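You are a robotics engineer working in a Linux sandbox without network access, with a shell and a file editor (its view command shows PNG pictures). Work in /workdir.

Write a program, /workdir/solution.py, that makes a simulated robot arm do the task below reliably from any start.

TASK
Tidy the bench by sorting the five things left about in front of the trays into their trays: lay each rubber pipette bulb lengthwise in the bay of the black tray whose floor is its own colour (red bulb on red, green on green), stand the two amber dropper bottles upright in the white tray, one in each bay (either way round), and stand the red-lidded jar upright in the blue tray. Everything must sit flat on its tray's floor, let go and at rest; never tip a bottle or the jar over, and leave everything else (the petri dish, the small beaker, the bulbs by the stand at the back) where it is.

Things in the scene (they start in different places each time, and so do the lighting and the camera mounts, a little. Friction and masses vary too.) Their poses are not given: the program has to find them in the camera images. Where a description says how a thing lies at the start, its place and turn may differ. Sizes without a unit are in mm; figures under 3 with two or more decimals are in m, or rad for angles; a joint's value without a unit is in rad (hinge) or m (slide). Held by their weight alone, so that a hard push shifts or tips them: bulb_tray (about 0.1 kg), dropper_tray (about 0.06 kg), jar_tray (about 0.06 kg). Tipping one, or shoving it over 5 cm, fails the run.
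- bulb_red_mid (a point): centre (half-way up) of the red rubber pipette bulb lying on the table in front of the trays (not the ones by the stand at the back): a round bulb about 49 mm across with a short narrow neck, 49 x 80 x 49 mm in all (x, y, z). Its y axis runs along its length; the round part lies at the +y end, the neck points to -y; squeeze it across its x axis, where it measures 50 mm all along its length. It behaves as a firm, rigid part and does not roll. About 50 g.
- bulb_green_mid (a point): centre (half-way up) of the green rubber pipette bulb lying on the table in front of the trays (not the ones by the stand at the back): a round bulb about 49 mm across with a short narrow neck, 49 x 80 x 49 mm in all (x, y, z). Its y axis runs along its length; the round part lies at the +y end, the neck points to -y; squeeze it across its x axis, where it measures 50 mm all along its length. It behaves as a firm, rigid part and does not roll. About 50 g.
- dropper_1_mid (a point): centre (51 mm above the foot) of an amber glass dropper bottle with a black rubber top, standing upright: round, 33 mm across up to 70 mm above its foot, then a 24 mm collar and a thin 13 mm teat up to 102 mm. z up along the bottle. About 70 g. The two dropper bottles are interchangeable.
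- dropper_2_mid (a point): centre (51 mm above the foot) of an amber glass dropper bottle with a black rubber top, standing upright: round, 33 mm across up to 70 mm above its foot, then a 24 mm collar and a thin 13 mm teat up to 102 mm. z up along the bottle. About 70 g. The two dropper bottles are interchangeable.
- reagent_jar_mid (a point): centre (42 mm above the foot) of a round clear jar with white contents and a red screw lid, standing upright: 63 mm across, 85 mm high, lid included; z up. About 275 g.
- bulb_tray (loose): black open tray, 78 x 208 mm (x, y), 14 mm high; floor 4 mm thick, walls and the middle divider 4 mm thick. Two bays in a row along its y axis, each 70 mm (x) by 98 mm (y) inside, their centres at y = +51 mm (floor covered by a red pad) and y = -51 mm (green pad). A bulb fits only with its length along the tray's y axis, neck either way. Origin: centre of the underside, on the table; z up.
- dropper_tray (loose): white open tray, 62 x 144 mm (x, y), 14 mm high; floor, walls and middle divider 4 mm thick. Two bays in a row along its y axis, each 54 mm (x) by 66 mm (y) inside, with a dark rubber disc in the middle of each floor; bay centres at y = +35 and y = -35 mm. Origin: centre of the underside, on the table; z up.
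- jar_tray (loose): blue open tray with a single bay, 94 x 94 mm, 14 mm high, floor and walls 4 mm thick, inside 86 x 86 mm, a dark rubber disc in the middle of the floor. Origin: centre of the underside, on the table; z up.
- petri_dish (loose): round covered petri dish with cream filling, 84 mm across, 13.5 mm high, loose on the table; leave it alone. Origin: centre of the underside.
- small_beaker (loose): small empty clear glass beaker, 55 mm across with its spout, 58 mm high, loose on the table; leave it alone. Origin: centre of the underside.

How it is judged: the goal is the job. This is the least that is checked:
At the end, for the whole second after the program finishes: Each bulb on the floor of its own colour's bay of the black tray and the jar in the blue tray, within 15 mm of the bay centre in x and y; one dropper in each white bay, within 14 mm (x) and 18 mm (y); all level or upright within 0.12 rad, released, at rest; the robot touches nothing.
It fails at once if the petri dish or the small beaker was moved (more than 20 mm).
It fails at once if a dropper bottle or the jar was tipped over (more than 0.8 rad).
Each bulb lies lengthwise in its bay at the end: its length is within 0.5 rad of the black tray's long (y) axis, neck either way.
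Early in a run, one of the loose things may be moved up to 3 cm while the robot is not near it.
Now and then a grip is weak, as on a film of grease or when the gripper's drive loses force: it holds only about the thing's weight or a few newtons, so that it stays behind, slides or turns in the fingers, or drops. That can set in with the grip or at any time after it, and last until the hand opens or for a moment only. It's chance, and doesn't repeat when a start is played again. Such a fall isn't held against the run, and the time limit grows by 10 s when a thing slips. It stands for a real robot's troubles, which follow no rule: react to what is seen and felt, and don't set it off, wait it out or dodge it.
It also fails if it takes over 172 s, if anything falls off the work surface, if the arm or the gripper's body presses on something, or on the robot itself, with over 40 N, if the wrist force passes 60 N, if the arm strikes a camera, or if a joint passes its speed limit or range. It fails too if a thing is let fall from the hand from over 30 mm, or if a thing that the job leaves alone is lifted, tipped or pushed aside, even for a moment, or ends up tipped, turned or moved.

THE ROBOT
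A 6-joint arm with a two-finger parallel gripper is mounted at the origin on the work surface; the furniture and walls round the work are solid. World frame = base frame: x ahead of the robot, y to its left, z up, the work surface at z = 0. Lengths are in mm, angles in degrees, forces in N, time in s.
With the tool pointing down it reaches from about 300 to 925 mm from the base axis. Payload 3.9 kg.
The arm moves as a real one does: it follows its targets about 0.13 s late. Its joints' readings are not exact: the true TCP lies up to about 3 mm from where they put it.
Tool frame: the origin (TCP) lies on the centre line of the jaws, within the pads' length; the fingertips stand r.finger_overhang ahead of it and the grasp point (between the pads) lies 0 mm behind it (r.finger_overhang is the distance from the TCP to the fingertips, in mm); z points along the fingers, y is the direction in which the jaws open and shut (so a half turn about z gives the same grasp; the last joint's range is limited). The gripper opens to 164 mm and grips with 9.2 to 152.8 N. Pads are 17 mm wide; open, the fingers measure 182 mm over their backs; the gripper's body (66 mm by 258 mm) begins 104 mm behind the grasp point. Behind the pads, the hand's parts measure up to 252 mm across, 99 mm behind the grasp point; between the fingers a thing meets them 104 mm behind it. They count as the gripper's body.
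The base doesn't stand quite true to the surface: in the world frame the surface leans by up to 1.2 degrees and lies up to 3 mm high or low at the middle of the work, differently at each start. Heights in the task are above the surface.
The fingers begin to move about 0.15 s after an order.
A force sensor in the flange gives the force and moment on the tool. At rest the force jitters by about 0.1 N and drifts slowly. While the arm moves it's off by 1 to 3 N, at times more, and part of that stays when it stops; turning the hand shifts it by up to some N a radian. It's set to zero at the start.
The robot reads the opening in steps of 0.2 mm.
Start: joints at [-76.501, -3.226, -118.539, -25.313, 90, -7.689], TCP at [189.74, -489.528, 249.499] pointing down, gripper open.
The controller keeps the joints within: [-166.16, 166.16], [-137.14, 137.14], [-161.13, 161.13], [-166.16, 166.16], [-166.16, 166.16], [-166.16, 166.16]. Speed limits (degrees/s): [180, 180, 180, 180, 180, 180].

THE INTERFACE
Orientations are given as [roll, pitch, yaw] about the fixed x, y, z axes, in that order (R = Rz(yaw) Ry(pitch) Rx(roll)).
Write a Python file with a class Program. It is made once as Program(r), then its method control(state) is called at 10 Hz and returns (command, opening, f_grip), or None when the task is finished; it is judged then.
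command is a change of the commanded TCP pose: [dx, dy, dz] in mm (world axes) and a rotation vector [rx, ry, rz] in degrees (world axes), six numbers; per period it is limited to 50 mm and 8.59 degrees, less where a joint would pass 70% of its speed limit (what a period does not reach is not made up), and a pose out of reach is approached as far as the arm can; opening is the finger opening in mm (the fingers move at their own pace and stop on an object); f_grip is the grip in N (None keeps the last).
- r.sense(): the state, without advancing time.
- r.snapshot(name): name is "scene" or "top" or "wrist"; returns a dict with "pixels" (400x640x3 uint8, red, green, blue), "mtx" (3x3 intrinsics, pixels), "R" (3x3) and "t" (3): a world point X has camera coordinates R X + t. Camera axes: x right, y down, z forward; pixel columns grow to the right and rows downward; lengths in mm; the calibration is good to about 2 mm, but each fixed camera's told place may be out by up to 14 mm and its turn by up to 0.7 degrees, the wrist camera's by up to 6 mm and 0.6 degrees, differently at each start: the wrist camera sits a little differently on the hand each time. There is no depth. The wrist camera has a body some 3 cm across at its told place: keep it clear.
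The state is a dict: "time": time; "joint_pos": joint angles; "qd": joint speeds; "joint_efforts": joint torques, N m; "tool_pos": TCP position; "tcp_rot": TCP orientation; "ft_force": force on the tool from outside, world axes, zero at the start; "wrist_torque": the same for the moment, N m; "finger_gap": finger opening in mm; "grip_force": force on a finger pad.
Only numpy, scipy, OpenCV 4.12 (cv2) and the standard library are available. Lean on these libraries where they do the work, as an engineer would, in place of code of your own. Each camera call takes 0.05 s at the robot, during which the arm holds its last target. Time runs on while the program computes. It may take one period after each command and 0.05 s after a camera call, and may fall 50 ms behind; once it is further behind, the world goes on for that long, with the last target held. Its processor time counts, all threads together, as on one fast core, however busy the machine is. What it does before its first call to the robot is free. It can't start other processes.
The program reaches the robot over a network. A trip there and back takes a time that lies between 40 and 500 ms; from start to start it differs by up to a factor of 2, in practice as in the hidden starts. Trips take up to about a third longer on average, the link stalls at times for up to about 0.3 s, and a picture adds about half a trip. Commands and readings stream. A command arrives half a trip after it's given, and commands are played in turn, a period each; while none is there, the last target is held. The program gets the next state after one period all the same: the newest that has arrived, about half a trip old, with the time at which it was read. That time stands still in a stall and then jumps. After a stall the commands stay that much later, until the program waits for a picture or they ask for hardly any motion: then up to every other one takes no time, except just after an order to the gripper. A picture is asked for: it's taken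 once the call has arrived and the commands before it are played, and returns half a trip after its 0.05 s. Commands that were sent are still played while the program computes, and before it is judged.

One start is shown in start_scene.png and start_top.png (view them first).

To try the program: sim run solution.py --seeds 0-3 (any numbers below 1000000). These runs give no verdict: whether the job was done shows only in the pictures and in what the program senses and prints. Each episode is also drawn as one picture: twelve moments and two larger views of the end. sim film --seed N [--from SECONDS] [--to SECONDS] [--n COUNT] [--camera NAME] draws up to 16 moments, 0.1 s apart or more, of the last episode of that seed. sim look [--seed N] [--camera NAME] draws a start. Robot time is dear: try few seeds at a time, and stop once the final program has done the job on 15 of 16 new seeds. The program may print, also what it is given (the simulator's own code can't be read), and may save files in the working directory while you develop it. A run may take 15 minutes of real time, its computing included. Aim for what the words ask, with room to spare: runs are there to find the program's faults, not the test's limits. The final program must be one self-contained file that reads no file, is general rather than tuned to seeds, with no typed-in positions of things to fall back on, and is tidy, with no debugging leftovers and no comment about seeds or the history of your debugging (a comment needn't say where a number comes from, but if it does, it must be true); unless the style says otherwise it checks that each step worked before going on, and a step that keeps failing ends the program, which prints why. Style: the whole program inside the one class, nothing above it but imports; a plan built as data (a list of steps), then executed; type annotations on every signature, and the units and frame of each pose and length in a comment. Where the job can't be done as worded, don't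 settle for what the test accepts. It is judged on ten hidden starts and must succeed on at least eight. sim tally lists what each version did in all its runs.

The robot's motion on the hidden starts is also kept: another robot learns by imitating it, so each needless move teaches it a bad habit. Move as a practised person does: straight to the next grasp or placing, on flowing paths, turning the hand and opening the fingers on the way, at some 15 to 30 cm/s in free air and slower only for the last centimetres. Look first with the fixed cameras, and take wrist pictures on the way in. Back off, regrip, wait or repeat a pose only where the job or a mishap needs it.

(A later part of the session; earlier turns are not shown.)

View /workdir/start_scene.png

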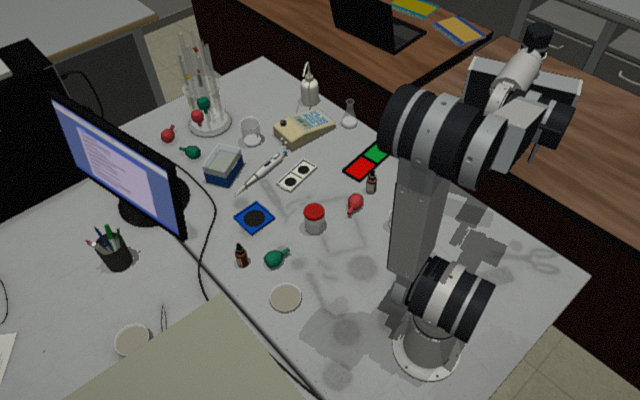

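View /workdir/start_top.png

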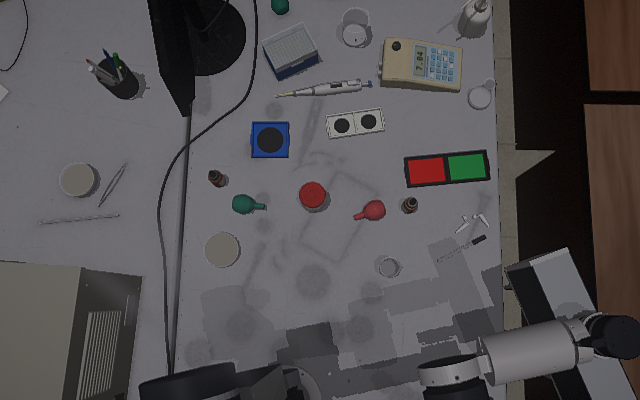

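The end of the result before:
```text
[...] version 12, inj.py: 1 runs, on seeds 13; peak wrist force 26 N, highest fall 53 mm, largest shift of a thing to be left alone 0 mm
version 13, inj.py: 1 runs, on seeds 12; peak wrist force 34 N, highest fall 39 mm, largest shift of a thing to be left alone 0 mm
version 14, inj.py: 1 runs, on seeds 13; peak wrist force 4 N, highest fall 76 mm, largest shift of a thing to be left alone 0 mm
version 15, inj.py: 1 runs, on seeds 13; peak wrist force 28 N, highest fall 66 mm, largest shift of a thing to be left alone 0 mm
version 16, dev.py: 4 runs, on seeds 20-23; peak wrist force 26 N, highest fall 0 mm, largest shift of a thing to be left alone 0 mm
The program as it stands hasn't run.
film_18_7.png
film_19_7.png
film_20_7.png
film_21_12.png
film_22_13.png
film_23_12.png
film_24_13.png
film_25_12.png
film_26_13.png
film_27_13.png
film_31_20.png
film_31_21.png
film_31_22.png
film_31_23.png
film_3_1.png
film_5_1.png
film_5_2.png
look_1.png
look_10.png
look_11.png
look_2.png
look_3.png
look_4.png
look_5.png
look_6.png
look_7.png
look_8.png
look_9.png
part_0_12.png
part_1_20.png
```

```bash
cd /workdir && sed -n 256,497p solution.py
```

View /workdir/pics/part_1_20.png

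```text
            seen &= cv2.remap(mask, u, v, cv2.INTER_NEAREST) > 0
        return np.tanh(np.where(colour[:, 4], abs(contrast), contrast)) * seen, seen

    def _rate_all(self, view: Record, item: Record, outline: np.ndarray, spots: np.ndarray,
                  reach: float) -> np.ndarray:
        """Total contrast along the outline for each of very many spots."""
        mask = self._visible(view, item)
        return np.concatenate([self._edges(view, mask, outline, frames, reach)[0].sum(1)
                               for frames in np.array_split(self._frames(spots), 1 + len(spots) // 4000)])

    def _match(self, view: Record, item: Record, guesses: np.ndarray) -> Record:
        """The spot, starting from guesses some 4 mm apart, where the outline best fits the picture."""
        mask, height, outline = self._visible(view, item), self._rest_height(item), item.look.outline
        pixel = (view.camera @ np.append(guesses[0, :2], [0, 1]))[2] / view.lens[0, 0]      # mm

        def rate(spots: np.ndarray, reach: float) -> np.ndarray:
            contrast, seen = self._edges(view, mask, outline, self._frames(spots, height), reach)
            return contrast.sum(1) / (seen.sum(1) + 0.3 * len(outline))

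        spot = guesses[rate(guesses, 4.0).argmax()]
        for step in (1.6, 0.6):
            shifts = step * np.arange(-3, 4)
            spots = spot + self._grid(shifts, shifts, shifts[1:-1] * 3 / item.size[1] if item.turn else [0])
            rating = rate(spots, max(step * 1.5, pixel * 1.1))
            spot = np.average(spots, axis=0, weights=np.exp((rating - rating.max()) * 100))
        contrast, seen = self._edges(view, mask, outline, self._frames(spot, height), max(2.0, pixel))
        flat = not item.turn or contrast[0, outline[:, 1] < -18].mean() > 0.6   # a bulb's neck shows
        return Record(spot=spot, rows=outline[seen[0]], seen=seen.mean(), flat=flat,
                      quality=contrast.sum() / max(seen.sum(), 0.15 * len(outline)))

    def _search(self, view: Record, item: Record, taken: list[np.ndarray]) -> Record:
        """The best match for `item` anywhere in the work area, away from the `taken` spots."""
        places = self._grid(self.WORK_X, self.WORK_Y, [0])
        for spot in taken:
            places = places[np.linalg.norm(places[:, :2] - spot[:2], axis=1) > 50]
        look, yaws = item.look, np.arange(0, item.turn or 0.01, 9 / item.size[1])
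        rings = self._rate_all(view, item, look.ring, places, look.ring_reach)
        best = places[np.argsort(-rings)[:max(100, 1500 // len(yaws))]] @ [1, 1j, 0]
        centres = (best[:, None] - 1j * look.ring_y * np.exp(1j * yaws)).ravel()
        return self._match(view, item, np.column_stack([centres.real, centres.imag, np.tile(yaws, len(best))]))

    def _follow(self, view: Record, item: Record, radius: float) -> Record:
        """The best match for `item` within `radius` mm of where it is thought to be."""
        shifts = np.arange(-radius, radius + 1, 4.0)
        moves = self._grid(shifts, shifts, np.array([0, -9, 9]) / item.size[1] if item.turn else [0])
        return self._match(view, item, item.spot + moves[np.hypot(*moves.T[:2]) <= radius])

    @staticmethod
    def _sighting(view: Record, point: np.ndarray, height: float, offset: Any = (0, 0), **more: Any) -> Record:
        """The camera ray to a world point at a known height, `offset` (world x, y) from an origin."""
        return Record(wrist=view.wrist, to_world=np.linalg.inv(view.told), ray=(view.camera @ point)[:3],
                      height=height, offset=offset, **more)

    def _note(self, view: Record, item: Record, match: Record) -> None:
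        """Keeps a match as the camera ray through the middle of the part that was seen."""
        if item.turn and item.spot is not None:   # keeps a symmetric tray's bays numbered alike
            match.spot[2] = item.spot[2] + self._wrap(match.spot[2] - item.spot[2], item.turn)
        item.spot, height = match.spot, self._rest_height(item)
        item.confirmed = bool(item.bay) and self._in_bay(item, item.bay) and (match.flat or item.confirmed)
        middle = np.append(match.rows[:, :2].mean(0), match.rows[:, 4:6].mean())    # mm, own frame
        point = self._frames(match.spot, height)[0] @ np.append(middle, 1)          # mm, world
        self.sightings.append(self._sighting(view, point, middle[2] + height, point[:2] - match.spot[:2], item=item,
                                             track=item.track, spread=(6.0 if item.bay else 1.5) / match.seen))

    def _places(self, sightings: list[Record], calibration: np.ndarray) -> np.ndarray:
        """World x, y of the item in each sighting, were this the calibration."""
        undo = np.linalg.inv([self._camera_error(wrist, calibration) for wrist in (False, True)])
        to_world = np.array([s.to_world for s in sightings]) @ undo[[int(s.wrist) for s in sightings]]
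        eye = to_world[:, :3, 3]
        ray = np.einsum("nij,nj->ni", to_world[:, :3, :3], [s.ray for s in sightings])
        drop = self._bench(eye, calibration) + [s.height for s in sightings] - eye[:, 2]
        length = drop / (ray[:, 2] - ray[:, :2] @ calibration[13:])
        return eye[:, :2] + length[:, None] * ray[:, :2] - [s.offset for s in sightings]

    def _calibrate(self) -> None:
        """Fits both cameras and the bench plane so that all sightings of an item agree and the
        fingertips show where they are. The robust loss discounts an item that was moved."""
        seen = self.sightings
        first, second = np.array([(i, j) for i, j in itertools.combinations(range(len(seen)), 2)
                                  if seen[i].item is seen[j].item and seen[i].track == seen[j].track],
                                 int).reshape(-1, 2).T
        spread = np.array([s.spread for s in seen])
        spread = np.hypot(spread[first], spread[second])[:, None]

        def residuals(scaled: np.ndarray) -> np.ndarray:
            calibration = scaled * self.SPREAD
            places, error = self._places(seen, calibration), self._camera_error(True, calibration)
            tips = [(error @ tip)[:2] - (error @ tip)[2] * ray[:2] / ray[2] for tip, ray in self.fingertips]
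            return np.concatenate([((places[first] - places[second]) / spread).ravel(),
                                   np.ravel(tips) / 0.3, scaled])

        def loss(squares: np.ndarray) -> np.ndarray:
            rho = np.array([squares, np.ones_like(squares), np.zeros_like(squares)])
            root = np.sqrt(1 + squares[:2 * len(first)])
            rho[:2, :len(root)] = 2 * (root - 1), 1 / root
            return rho

        fit = least_squares(residuals, self.calibration / self.SPREAD, loss=loss, ftol=1e-3, max_nfev=12)
        self.calibration = fit.x * self.SPREAD
        for sighting, place in zip(seen, self._places(seen, self.calibration)):
            if sighting.track == sighting.item.track:
                sighting.item.spot = np.append(place, sighting.item.spot[2])
        for obstacle in (self.furniture, self.glass):
            if obstacle.sightings:
                obstacle.places = self._places(obstacle.sightings, self.calibration)

    def _sight_fingertips(self) -> None:
        """Finds the pads' front corners in a wrist picture, which ties that camera to the hand."""
        view = self._picture("wrist")
        tool = self._rigid(Rotation.from_euler("xyz", self.state["tcp_rot"], degrees=True).as_matrix(),
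                           self.state["tool_pos"])
        self.mount = view.told @ tool
        everywhere = np.ones(view.pixels.shape[:2], np.uint8)
        for side in (1, -1):
            corner = np.array([8.5, side * self.state["finger_gap"] / 2, self.r.finger_overhang, 1])
            outline = np.array(                   # mm, tool axes, from the corner
                [[x, 0, 0, -side, 0, 0, *self.DARK] for x in np.linspace(-15, -2, 8)]
                + [[0, side * y, 1, 0, 0, 0, *self.DARK] for y in np.linspace(1, 7, 8)])
            found = corner
            for step, reach in ((0.8, 1.2), (0.1, 0.6)):
                corners = found + step * self._grid(range(-12, 13), range(-12, 13), [0], [0])
                frames = np.tile(tool, (len(corners), 1, 1))
                frames[:, :, 3] = corners @ tool.T
                rating = self._edges(view, everywhere, outline, frames, reach)[0].mean(1)
                found = corners[rating.argmax()]
            if rating.max() > 0.4:
                self.fingertips.append((self.mount @ corner, (self.mount @ found)[:3]))

    def _sight_furniture(self, view: Record) -> None:
        """Takes whatever is large, black and no tray for furniture (the monitor), and keeps
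        sightings of its outline at the lowest height that the gripper's body comes to."""
        height = 100.0                            # mm
        points = self._grid(self.WORK_X + 80, self.WORK_Y, [height], [1])       # mm, world frame
        pixels = self._project(view, np.eye(4), points[:, :3]).astype(np.float32)
        light = cv2.remap(view.pixels.max(2), pixels.reshape(len(self.WORK_X), -1, 2), None,
                          cv2.INTER_LINEAR, borderMode=cv2.BORDER_REPLICATE)
        black = cv2.morphologyEx(np.uint8(light < np.median(light) - 0.85), cv2.MORPH_OPEN, np.ones((3, 3)))
        for contour in cv2.findContours(black, cv2.RETR_EXTERNAL, cv2.CHAIN_APPROX_NONE)[0]:
            edge = points[contour[::2, 0] @ [1, len(self.WORK_Y)]]
            on_tray = any(np.linalg.norm(edge[:, :2].mean(0) - tray.spot[:2]) < 90 for tray in self.trays)
            if np.ptp(edge[:, :2], axis=0).min() > 64 and not on_tray:
                self.furniture.sightings += [self._sighting(view, point, height) for point in edge]

    def _sight_beaker(self, view: Record) -> None:
        """Takes any bright ring close to a thing for the beaker's rim. Glass is too faint to be
        sure of, so this only steers the jaws, and everything passes above its height."""
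        spots = self._grid(self.WORK_X[0] + 3 * np.arange(150), self.WORK_Y[0] + 3 * np.arange(310), [0])
        apart = np.min([np.linalg.norm(spots[:, :2] - thing.spot[:2], axis=1) for thing in self.things], 0)
        free = np.min([np.linalg.norm(spots[:, :2] - self._bay_spot(bay)[:2], axis=1) for bay in self.bays], 0)
        spots, outline = spots[(apart > 55) & (apart < 105) & (free > 85)], self.beaker.look.outline
        rating = self._rate_all(view, self.beaker, outline, spots, 2.5) / len(outline)
        top = self.beaker.size[2]
        self.glass.sightings = [self._sighting(view, np.array([x, y, top, 1]), top) for x, y, _ in spots[rating > 0.24]]

    def _survey(self, view: Record, items: list[Record]) -> list[Record]:
        """Searches a picture for the items; returns those that it does not show."""
        missing = {item.name: item for item in items}
        for item in items:
            taken = [t.spot for t in self.things if t.name not in missing and t.look is item.look]
            if not item.turn and not view.wrist:  # from afar a bay's pad can pass for a round thing
                taken += [self._bay_spot(bay) for bay in self.bays if bay.tray.name not in missing]
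            match = self._search(view, item, taken)
            if match.quality > item.least and match.seen > 0.5:
                item.track += 1
                self._note(view, missing.pop(item.name), match)
        return list(missing.values())

    def _look(self, camera: str, target: Optional[Record] = None) -> bool:
        """Updates `target` and whatever else shows well in a new picture; True if it was seen."""
        view, found = self._picture(camera), False
        radius = 40 if any(s.wrist for s in self.sightings) else 56      # mm
        for item in self.trays + self.things:
            u, v = self._project(view, self._frames(item.spot)[0], np.array([0, 0, item.size[2] / 2]))
            if item is target or (70 < u < 570 and 10 < v < 260 and item is not self.held):
                match = self._follow(view, item, radius)
                if match.quality > item.least and (item is target or match.seen > 0.6):
                    self._note(view, item, match)
                    found |= item is target
        self._calibrate()
        return found

    # ------------------------------------------------------------------ moving

    @staticmethod
    def _wrap(angle: Any, turn: float = 2 * np.pi) -> Any:
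        return (angle + turn / 2) % turn - turn / 2

    def _command(self, pose: np.ndarray) -> Command:
        self.change, self.pose = pose - self.pose, pose
        return [*self.change[:3], 0.0, 0.0, np.degrees(self.change[3])], self.opening, self.GRIP

    def _stroke(self, change: Any, speed: float, delay: int = 0) -> np.ndarray:
        """Pose changes, one per period from `delay` on, that speed up, cruise and slow down."""
        change = np.asarray(change, float)
        cruise = max(np.linalg.norm(change[:3]) / speed, abs(change[3]) / self.TURN_SPEED) / self.PERIOD
        shares = np.convolve(np.ones(max(1, int(np.ceil(cruise)))), [1, 2, 2, 1])
        return np.outer(np.pad(shares / shares.sum(), (delay, 0)), change)

    def _blend(self, *strokes: np.ndarray) -> np.ndarray:
        """The poses that result from playing strokes on top of each other."""
        count = max(map(len, strokes))
        return self.pose + np.cumsum(sum(np.pad(s, ((0, count - len(s)), (0, 0))) for s in strokes), axis=0)

    def _check_hold(self) -> None:
        if self.held and self.state["finger_gap"] < self.held.gap - 5:
            under_way = np.linalg.norm(self.state["tool_pos"][:2] - self.held.spot[:2]) > 20
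            raise self.Mishap(f"the {self.held.name} slipped in the fingers", self.held if under_way else None)

    def _tallest(self, line: np.ndarray) -> float:
        """Height of the tallest thing that the fingers come near at any of these world x, y."""
        return max([self.beaker.size[2]] + [
            thing.size[2] + self._rest_height(thing) for thing in self.things if thing is not self.held
            and np.linalg.norm(line - thing.spot[:2], axis=-1).min() < 85 + thing.size[1] / 2])

    def _grazing(self, poses: np.ndarray) -> float:
        """Cost of how near these poses bring the gripper's body and wrist camera to furniture."""
        outline = self.furniture.places @ [1, 1j]                               # mm, world x + iy
        leaning = outline + 1j * self.FURNITURE_LEAN * np.sign(self.BENCH_MIDDLE[1] - outline.imag)
        offsets = np.append(outline, leaning) - (poses[:, :2] @ [1, 1j])[:, None]
        local = offsets * np.exp(-1j * poses[:, 3:])                            # mm, hand axes
        body = np.hypot(np.maximum(abs(local.real) - 33, 0), np.maximum(abs(local.imag) - 129, 0))
        room = np.minimum(body, abs(local - 82) - 20).min(1, initial=self.FURNITURE_MARGIN)
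        return np.sum((self.FURNITURE_MARGIN - np.array([room.min(), room[-1]])) ** 3) / 300

    def _sweep(self, xy: np.ndarray, yaw: float, height: float, bow: float,
               lead: Optional[int]) -> tuple[np.ndarray, int]:
        """Poses that rise clear of what stands around and go across to `height` or more above
        world `xy`, and the period in which they start across. They curve `bow` mm towards the
        base, and the hand turns `lead` periods ahead of the move, or evenly along it if None."""
        start, tips = self.pose, self.r.finger_overhang
        inward = -bow * (start[:2] + xy) / np.linalg.norm(start[:2] + xy)
        line = np.linspace(start[:2], xy, 30) + np.outer(np.hanning(30), inward)
        below = self.held.grasp + self.held.sag if self.held else tips          # mm under the TCP
        left_behind = self.held.size[2] + tips if self.held else 0.0            # should the grip fail
        free = max(self._tallest(start[:2]) + below, left_behind) + self._bench(start)
        climb = max(height, self._tallest(line) + below + self.CLEARANCE) + self._bench(xy) - start[2]
        rise = self._stroke([0, 0, max(climb, 0), 0], self.SPEED)
        delay = int(np.sum(start[2] + np.cumsum(rise[:-2, 2]) < free))
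        shift, turn = np.array([*(xy - start[:2]), min(climb, 0), 0]), np.array([0, 0, 0, yaw - start[3]])
        distance = np.linalg.norm(shift) + 1
        speed = self.SPEED * distance / (distance + 2 * bow)
        if lead is None:
```

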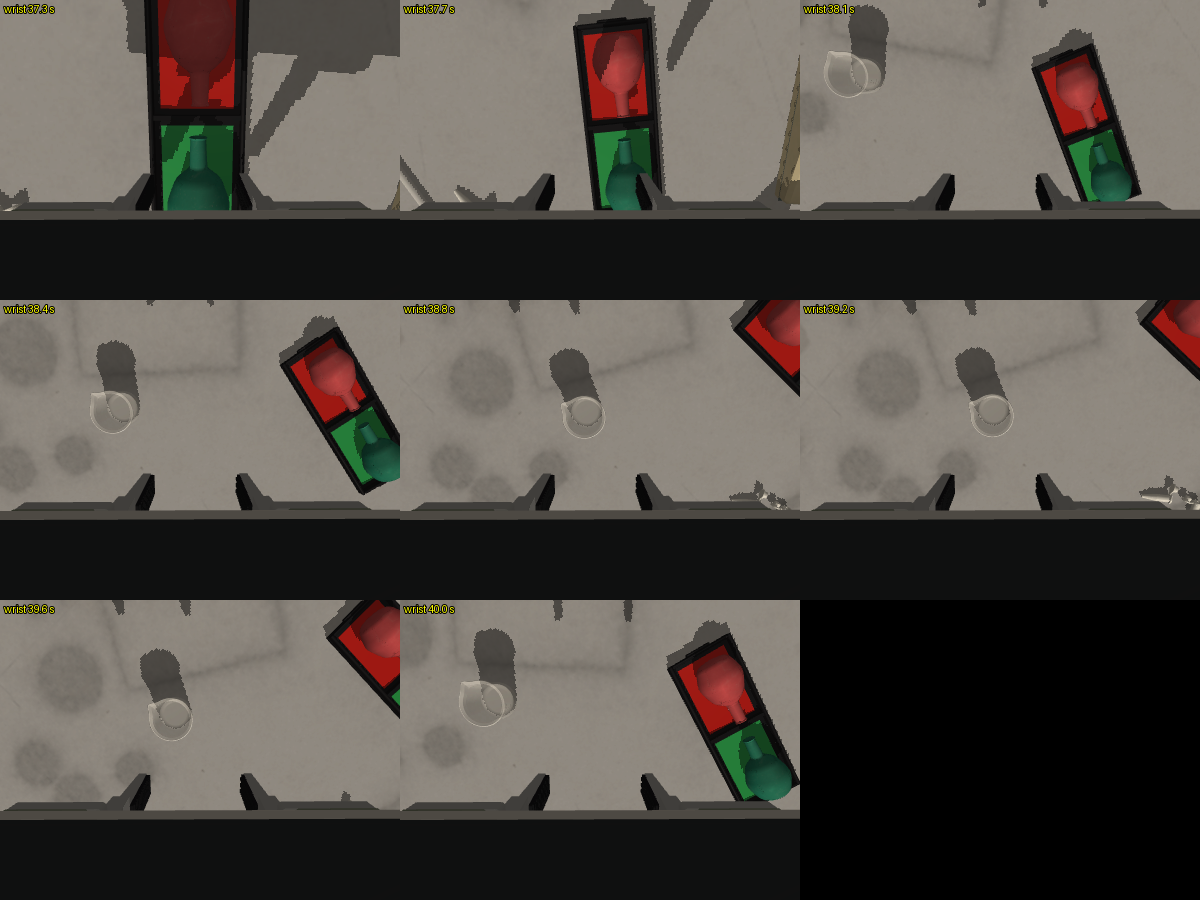

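```bash
cd /workdir && ls -t d/r*.pkl | head -30; cat log.py show.py; python3 log.py 45020 33 38.5
```

```text
d/r75818.pkl
d/r71924.pkl
d/r35375.pkl
d/r45020.pkl
d/r79930.pkl
d/r92803.pkl
d/r53762.pkl
d/r16779.pkl
d/r7477.pkl
d/r49908.pkl
d/r41595.pkl
d/r34849.pkl
d/r57299.pkl
d/r94926.pkl
d/r90779.pkl
d/r39389.pkl
d/r53509.pkl
import sys,pickle,numpy as np
np.set_printoptions(precision=1,suppress=True,linewidth=170)
P,L=pickle.load(open(f'd/r{sys.argv[1]}.pkl','rb'))
for st,p,o,fr,h,n in L:
    if float(sys.argv[2])<=st['time']<=float(sys.argv[3]): print(f"{st['time']:.2f}",fr,h,n,st['tool_pos'],p[:3],np.degrees(p[3:]),f"o{o:.0f} g{st['finger_gap']:.1f} f{st['grip_force']:.1f}",st['ft_force'])
import sys,pickle,cv2,numpy as np
from off import *
P,L=pickle.load(open(f'd/r{sys.argv[1]}.pkl','rb'))
ims=[]
sel=[int(a) for a in sys.argv[2:]] or range(2,len(P))
for i in sel:
    p=P[i]
    if 'm' not in p: continue
    pr=Program(Fake(p)); pr.calibration=p['cal']; pr.mount=p['mount']
    for it in pr.trays+pr.things:
        it.spot,b=p['items'][it.name]; it.bay=b or None
        if it.name==p['held']: pr.held=it; it.sag=0
    its=[]
    for n,s,q,f in p['m']:
        it=[a for a in pr.trays+pr.things if a.name==n][0]
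        if s is not None: it.spot=s; its.append(it)
    print(i,round(p['st']['time'],1),[(n,s,q,f) for n,s,q,f in p['m']])
    im=draw(pr,pr._picture(p['name']),p['pixels'],its,2 if p['name']=='wrist' else 3)
    im=np.ascontiguousarray(im[:600,240:1040] if p['name']=='wrist' else im[250:850,600:1400]); cv2.putText(im,str(i),(5,25),0,1,(0,0,255),2); ims.append(im)
while len(ims)%3: ims.append(ims[0]*0)
cv2.imwrite('m.png',np.vstack([np.hstack(ims[i:i+3]) for i in range(0,len(ims),3)]))
33.08 _carry green bulb 11 [488.4  74.2  30.7] [488.2  74.4  66. ] [99.1] o0 g49.3 f12.0 [  2.1 -11.7  -1. ]
33.17 _carry green bulb 11 [487.2  74.2  32. ] [488.2  74.4  85.9] [99.1] o0 g49.3 f12.0 [  1.3 -12.   -2.1]
33.27 _carry green bulb 11 [486.6  74.2  39.7] [489.4  69.9  97.8] [99.] o0 g49.3 f12.0 [  1.2 -11.9  -2.3]
33.38 _carry green bulb 11 [487.   74.2  56.4] [492.9  56.4 101.8] [98.9] o0 g49.3 f12.0 [  1.2 -12.4  -1.2]
33.48 _carry green bulb 11 [487.6  74.   75.1] [498.9  33.9 101.8] [98.7] o0 g49.3 f12.0 [  1.1 -10.7   0.6]
33.58 _carry green bulb 11 [488.5  71.6  89.1] [506.    6.8 101.8] [98.5] o0 g49.3 f12.0 [  1.  -10.2   0.6]
33.68 _carry green bulb 11 [491.3  61.4  98.1] [513.1 -20.3 101.8] [98.3] o0 g49.3 f12.0 [ 0.6 -9.6  0.5]
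33.78 _carry green bulb 11 [496.1  43.4 100.8] [520.2 -47.3 101.8] [98.1] o0 g49.3 f12.0 [  1.2 -10.7   0.6]
33.88 _carry green bulb 11 [502.1  21.5 101.7] [527.3 -74.4 101.8] [97.9] o0 g49.3 f12.0 [  1.1 -11.2   0.5]
33.98 _carry green bulb 11 [509.6  -6.9 101.8] [ 534.4 -101.4  101.8] [97.7] o0 g49.3 f12.0 [  1.  -11.7  -0.7]
34.08 _carry green bulb 11 [516.1 -31.6 101.9] [ 541.5 -128.5  101.8] [97.5] o0 g49.3 f12.0 [  1.3 -12.2  -0.4]
34.11 _carry green bulb 11 [518.4 -40.5 101.9] [ 548.6 -155.5  101.8] [97.3] o0 g49.3 f12.0 [  2.1 -12.   -0.9]
34.11 _carry green bulb 11 [518.4 -40.5 101.9] [ 555.7 -182.6  101.8] [97.1] o0 g49.3 f12.0 [  2.1 -12.   -0.9]
34.37 _carry green bulb 11 [532.9 -97.1 101.9] [ 562.8 -209.7  101.8] [96.8] o0 g49.3 f12.0 [  1.6 -14.1  -0.4]
34.48 _carry green bulb 11 [ 534.5 -103.3  101.7] [ 569.9 -236.7  101.8] [96.6] o0 g49.3 f12.0 [ 0.3 -7.4 -1.1]
34.58 _carry green bulb 11 [ 540.1 -121.7  101.9] [ 577.  -263.8  101.8] [96.4] o0 g49.3 f12.0 [  0.5 -10.4   0.5]
34.67 _carry green bulb 11 [ 546.4 -144.7  102. ] [ 584.1 -290.8  101.8] [96.2] o0 g49.3 f12.0 [  1.6 -11.6  -0.2]
34.78 _carry green bulb 11 [ 554.  -173.5  102. ] [ 591.2 -317.9  101.8] [96.] o0 g49.3 f12.0 [  1.9 -12.   -0.8]
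34.88 _carry green bulb 11 [ 561.1 -200.6  102. ] [ 598.3 -344.9  101.8] [95.8] o0 g49.3 f12.0 [  1.  -12.1  -0. ]
34.98 _carry green bulb 11 [ 568.2 -227.6  101.9] [ 604.2 -367.5  101.8] [95.6] o0 g49.3 f12.0 [  0.8 -12.4  -0.7]
35.08 _carry green bulb 11 [ 575.3 -254.7  102. ] [ 607.7 -381.   101.8] [95.5] o0 g49.3 f12.0 [  0.5 -12.1   0.7]
35.17 _carry green bulb 11 [ 581.8 -279.5  101.9] [ 608.9 -385.5  101.8] [95.5] o0 g49.3 f12.0 [  1.  -12.9  -0.5]
35.28 _set_down green bulb 12 [ 589.5 -308.8  101.9] [ 608.4 -385.7   98.7] [95.3] o0 g49.3 f12.0 [  1.1 -12.1  -0.3]
35.79 _set_down green bulb 12 [ 608.7 -384.8  101.8] [ 607.4 -385.9   89.4] [94.9] o0 g49.3 f12.0 [  1.1 -12.2  -0.8]
35.89 _set_down green bulb 12 [ 608.9 -385.   101.6] [ 606.4 -386.2   73.9] [94.5] o0 g49.3 f12.0 [  1.2 -11.9   0.6]
35.99 _set_down green bulb 12 [ 609.3 -385.8  100. ] [ 605.9 -386.3   58.4] [94.3] o0 g49.3 f12.0 [  1.4 -11.3   1.4]
36.08 _set_down green bulb 12 [ 608.8 -386.3   93.9] [ 605.9 -386.3   47.8] [94.3] o0 g49.3 f12.0 [  0.6 -12.7   1.3]
36.18 _set_down green bulb 12 [ 607.5 -386.5   81. ] [ 605.9 -386.3   42. ] [94.3] o0 g49.3 f12.0 [  1.1 -11.9   0.6]
36.29 _set_down green bulb 12 [ 606.4 -386.4   64.7] [ 605.9 -386.3   39.3] [94.3] o0 g49.3 f12.0 [  2.1 -11.7  -0.6]
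36.39 _set_down green bulb 12 [ 605.9 -386.3   52.5] [ 605.9 -386.3   38. ] [94.3] o0 g49.3 f12.0 [  0.2 -12.2  -0.8]
36.49 _set_down green bulb 12 [ 605.8 -386.3   44.9] [ 605.9 -386.3   37.2] [94.3] o0 g49.3 f12.0 [  0.7 -12.   -1.2]
36.59 _set_down None 12 [ 606.6 -387.    42.2] [ 605.9 -386.3   41.7] [94.3] o64 g49.3 f11.9 [-4.3 -6.3 19. ]
36.69 _set_down None 12 [ 607.7 -387.9   42. ] [ 605.9 -386.3   41.7] [94.3] o64 g49.0 f12.0 [-6.1 -5.4 24.8]
36.78 _set_down None 12 [ 607.9 -388.2   41.8] [ 605.9 -386.3   41.7] [94.3] o64 g49.0 f12.0 [-6.8 -6.2 23.2]
36.89 _set_down None 12 [ 607.1 -387.5   41.5] [ 605.9 -386.3   41.7] [94.3] o64 g50.8 f0.0 [  1.1 -11.4  -0. ]
36.99 _inspect None 12 [ 606.1 -386.7   41. ] [ 605.9 -386.3   45.8] [94.3] o64 g61.2 f0.0 [  1.1 -11.5   0.1]
37.08 _inspect None 12 [ 605.9 -386.6   41.2] [ 605.9 -386.3   58. ] [94.3] o64 g63.6 f0.0 [  1.  -11.6   0.4]
37.19 _inspect None 12 [ 605.8 -386.5   41.6] [ 602.  -383.9   78.4] [93.6] o64 g64.0 f0.0 [  1.1 -12.2  -1.1]
37.29 _inspect None 12 [ 605.  -385.9   44.2] [ 590.5 -376.5  102.9] [91.5] o64 g64.0 f0.0 [  1.1 -11.7  -1.9]
37.39 _inspect None 12 [ 604.4 -385.4   53.5] [ 571.2 -364.3  127.4] [87.9] o64 g64.0 f0.0 [  1.6 -13.   -2.2]
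37.48 _inspect None 12 [ 602.6 -384.4   69.7] [ 548.1 -349.5  151.9] [83.7] o64 g64.0 f0.0 [  3.3 -13.3  -2.6]
37.59 _inspect None 12 [ 594.2 -379.3   95. ] [ 525.1 -334.8  172.3] [79.5] o64 g64.0 f0.0 [  3.6 -14.6  -1.4]
37.69 _inspect None 12 [ 578.5 -369.3  119.5] [ 502.  -320.1  184.5] [75.3] o64 g64.0 f0.0 [  3.  -12.1  -0.4]
37.79 _inspect None 12 [ 557.8 -356.2  144.1] [ 478.9 -305.4  188.6] [71.1] o64 g64.0 f0.0 [  0.6 -12.    0.8]
37.88 _inspect None 12 [ 537.3 -343.1  164.2] [ 455.8 -290.7  188.6] [66.9] o64 g64.0 f0.0 [  0.4 -10.7   1.5]
37.99 _inspect None 12 [ 512.4 -327.2  180.9] [ 432.7 -275.9  188.6] [62.7] o64 g64.0 f0.0 [ -0.3 -11.8   2.8]
38.08 _inspect None 12 [ 491.1 -313.7  187.9] [ 409.6 -261.2  188.6] [58.4] o64 g64.0 f0.0 [ -2.  -10.9   1.3]
38.19 _inspect None 12 [ 465.5 -297.2  190. ] [ 386.5 -246.5  188.6] [54.2] o64 g64.0 f0.0 [ -1.1 -10.1   0.9]
38.29 _inspect None 12 [ 442.2 -282.4  190.3] [ 363.5 -231.8  188.6] [50.] o64 g64.0 f0.0 [ -1.  -11.    0.4]
38.38 _inspect None 12 [ 421.1 -269.   190.5] [ 344.2 -219.5  188.6] [46.5] o64 g64.0 f0.0 [ -1.4 -11.2   0.2]
38.49 _inspect None 12 [ 396.2 -253.1  190.7] [ 332.7 -212.1  188.6] [44.4] o64 g64.0 f0.0 [ -2.7 -11.1   0. ]
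```

```bash
cd /workdir && cat > touch.py <<'E'
import sys,pickle,numpy as np
np.set_printoptions(precision=1,suppress=True,linewidth=170)
for tag in sys.argv[1:]:
    P,L=pickle.load(open(f'd/r{tag}.pkl','rb'))
    rows=[];g=None
    for i in range(1,len(L)):
        st,p,o,fr,h,n=L[i]
        if h and not L[i-1][4]: g=st['tool_pos'].copy()
        if not h and L[i-1][4] and fr=='_set_down':
            z=min(L[j][0]['tool_pos'][2] for j in range(i-1,i+1))
            f=max(L[j][0]['ft_force'][2] for j in range(i-1,i+4))
            rows.append((L[i-1][4],st['tool_pos'][:2]-g[:2],z-g[2],f))
    A=np.array([[*r[1],1] for r in rows]); b=np.array([r[2] for r in rows])
    x=np.linalg.lstsq(A[:,:2],b-5,rcond=None)[0]
    print(tag,'slope deg',np.degrees(x),'est',np.degrees(P[-1].get('cal',np.zeros(15))[13:]))
    for r,res in zip(rows,b-5-A[:,:2]@x): print('   ',r[0].ljust(11),r[1],f'dz {r[2]:.1f} res {res:.1f} F {r[3]:.0f}')
E
python3 touch.py 45020 35375 71924 75818 79930 92803 53762 16779 7477 49908 41595 34849 57299 94926
```

```text
45020 slope deg [ 0.5 -0.7] est [0.2 0.2]
    jar         [202.  162.7] dz 4.8 res -0.0 F 12
    red bulb    [  62.8 -126.6] dz 6.7 res -0.3 F 13
    dropper 2   [208.9  60.2] dz 6.2 res 0.1 F 19
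    dropper 1   [176.  -91.8] dz 7.6 res -0.0 F 16
    green bulb  [ 118.2 -461.3] dz 11.5 res 0.1 F 25
35375 slope deg [-1.1 -0.6] est [-0.2 -0.3]
    dropper 1   [231.  -25.9] dz 1.1 res 0.5 F 11
    dropper 2   [ 131.6 -158.3] dz 3.5 res -0.6 F 11
    red bulb    [  93.6 -112.8] dz 4.3 res -0.0 F 10
    jar         [146.9 363.8] dz -1.9 res -0.2 F 13
    green bulb  [ 134.3 -501.9] dz 7.5 res 0.0 F 11
71924 slope deg [ 0.4 -0.5] est [-0.1 -0.5]
    jar         [214.  -14.1] dz 8.1 res 1.6 F 16
    dropper 1   [162.5 122.4] dz 4.3 res -0.6 F 12
    dropper 2   [196.6 -92.1] dz 6.1 res -1.1 F 1
    red bulb    [ 126.6 -456.8] dz 10.3 res 0.1 F 13
    green bulb  [ 144.5 -163.9] dz 7.2 res -0.3 F 14
75818 slope deg [-0.6 -0.3] est [-0.3 -0. ]
    green bulb  [200.4 139.5] dz 1.9 res -0.1 F 21
    jar         [185.6  54.5] dz 2.7 res 0.0 F 13
    dropper 1   [ 144.6 -519.8] dz 6.3 res -0.1 F 17
    red bulb    [207.7  55.8] dz 2.4 res 0.1 F 21
    dropper 2   [ 171.1 -477.5] dz 6.0 res 0.1 F 19
79930 slope deg [0.5 0.8] est [-0.2  0.5]
    jar         [  90.1 -236. ] dz 2.1 res -0.2 F 17
    red bulb    [69.3 48.2] dz 3.2 res -3.1 F 12
    dropper 1   [184.9  13.9] dz 11.8 res 5.0 F 28
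    dropper 2   [175.5 -27.7] dz 2.1 res -4.0 F 19
    green bulb  [ 133.4 -377.8] dz 0.8 res 0.2 F 17
92803 slope deg [ 1.2 -0.6] est [ 0.3 -0.3]
    jar         [170.9  95.2] dz 5.6 res -2.1 F 13
    dropper 2   [  60.4 -249.6] dz 7.6 res -1.1 F 19
    red bulb    [132.2 160.8] dz 4.9 res -1.3 F 13
    green bulb  [ 172.9 -184.9] dz 15.4 res 4.9 F 27
    dropper 1   [ 156.3 -678.4] dz 13.2 res -1.8 F 14
    green bulb  [  3.9 -39.3] dz 9.8 res 4.3 F 12
53762 slope deg [0.4 0.8] est [ 0.2 -0. ]
    dropper 2   [218.9 343.1] dz 11.7 res 0.2 F 22
    dropper 1   [199.2  75.4] dz 7.4 res -0.2 F 1
    green bulb  [ 183.4 -415.9] dz 0.5 res -0.1 F 8
    jar         [ 152.  -357.7] dz 1.4 res 0.2 F 4
    red bulb    [162.7  26.9] dz 6.6 res -0.0 F 15
16779 slope deg [ 0.3 -0.7] est [-0.1 -0.6]
    green bulb  [ 155.4 -101.7] dz 6.8 res -0.3 F 14
    jar         [146.3  65.2] dz 5.1 res 0.1 F 13
    dropper 1   [213.5 -85.2] dz 6.6 res -0.5 F 20
    dropper 2   [ 124.8 -121.8] dz 9.6 res 2.5 F 23
    red bulb    [ 170.9 -230.7] dz 7.8 res -1.0 F 15
7477 slope deg [-0.8  0.2] est [-0.1  0.2]
    dropper 1   [217.3 336. ] dz 3.8 res 0.8 F 15
    dropper 2   [ 119.7 -154.3] dz 1.3 res -1.4 F 16
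    jar         [200.5 -22.6] dz 1.6 res -0.4 F 12
    red bulb    [  80.7 -401.6] dz 4.4 res 1.9 F 13
    green bulb  [  55.5 -216.3] dz 2.1 res -1.3 F 14
49908 slope deg [-0.5 -0.1] est [-0.1 -0.2]
    red bulb    [383.5 203.7] dz 1.7 res 0.1 F 15
    green bulb  [ 280.2 -408.2] dz 3.4 res 0.3 F 18
    jar         [124.3  53.3] dz 3.3 res -0.6 F 14
    dropper 2   [  64.9 -460.2] dz 4.7 res -0.3 F 15
    dropper 1   [ 145.4 -302.1] dz 4.1 res -0.0 F 14
41595 slope deg [-0.9 -0.4] est [-0.1  0. ]
    jar         [113.1  -4.5] dz 2.7 res -0.6 F 14
    red bulb    [220.4 256.2] dz 0.1 res 0.2 F 12
    dropper 2   [ 242.4 -224.3] dz 2.9 res 0.2 F 17
    green bulb  [146.5 -54.4] dz 2.9 res -0.2 F 16
    dropper 1   [ 191.6 -161. ] dz 3.1 res 0.0 F 19
34849 slope deg [-0.9  0.2] est [-0.3  0.2]
    red bulb    [234.  145.2] dz 1.1 res -0.5 F 1
    dropper 1   [  33.5 -423.7] dz 2.6 res -0.7 F 14
    jar         [247.  223.9] dz 1.8 res 0.1 F 12
    green bulb  [ 179.9 -408.7] dz 1.5 res 0.6 F 1
    dropper 2   [ 137.  -463.3] dz 1.4 res -0.0 F 12
57299 slope deg [-1.  -0.2] est [-0.1 -0.1]
    dropper 2   [157.1 114.7] dz 1.9 res -0.0 F 14
    red bulb    [130.3 344.2] dz 1.5 res -0.2 F 18
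    dropper 1   [ 126.3 -342.3] dz 3.9 res -0.0 F 19
    green bulb  [160.  112.5] dz 2.1 res 0.2 F 20
    jar         [  46.4 -416.9] dz 5.5 res -0.1 F 14
94926 slope deg [-0.2  1. ] est [-0.2  0.8]
    red bulb    [225.1 353.4] dz 10.2 res -0.3 F 20
    dropper 2   [ 262.2 -384.9] dz -2.3 res 0.3 F 17
    dropper 1   [ 165.3 -179.7] dz 1.3 res -0.0 F 12
    green bulb  [219.1  68.3] dz 5.6 res 0.1 F 16
    jar         [  50.4 -502.6] dz -4.3 res -0.4 F 11
```

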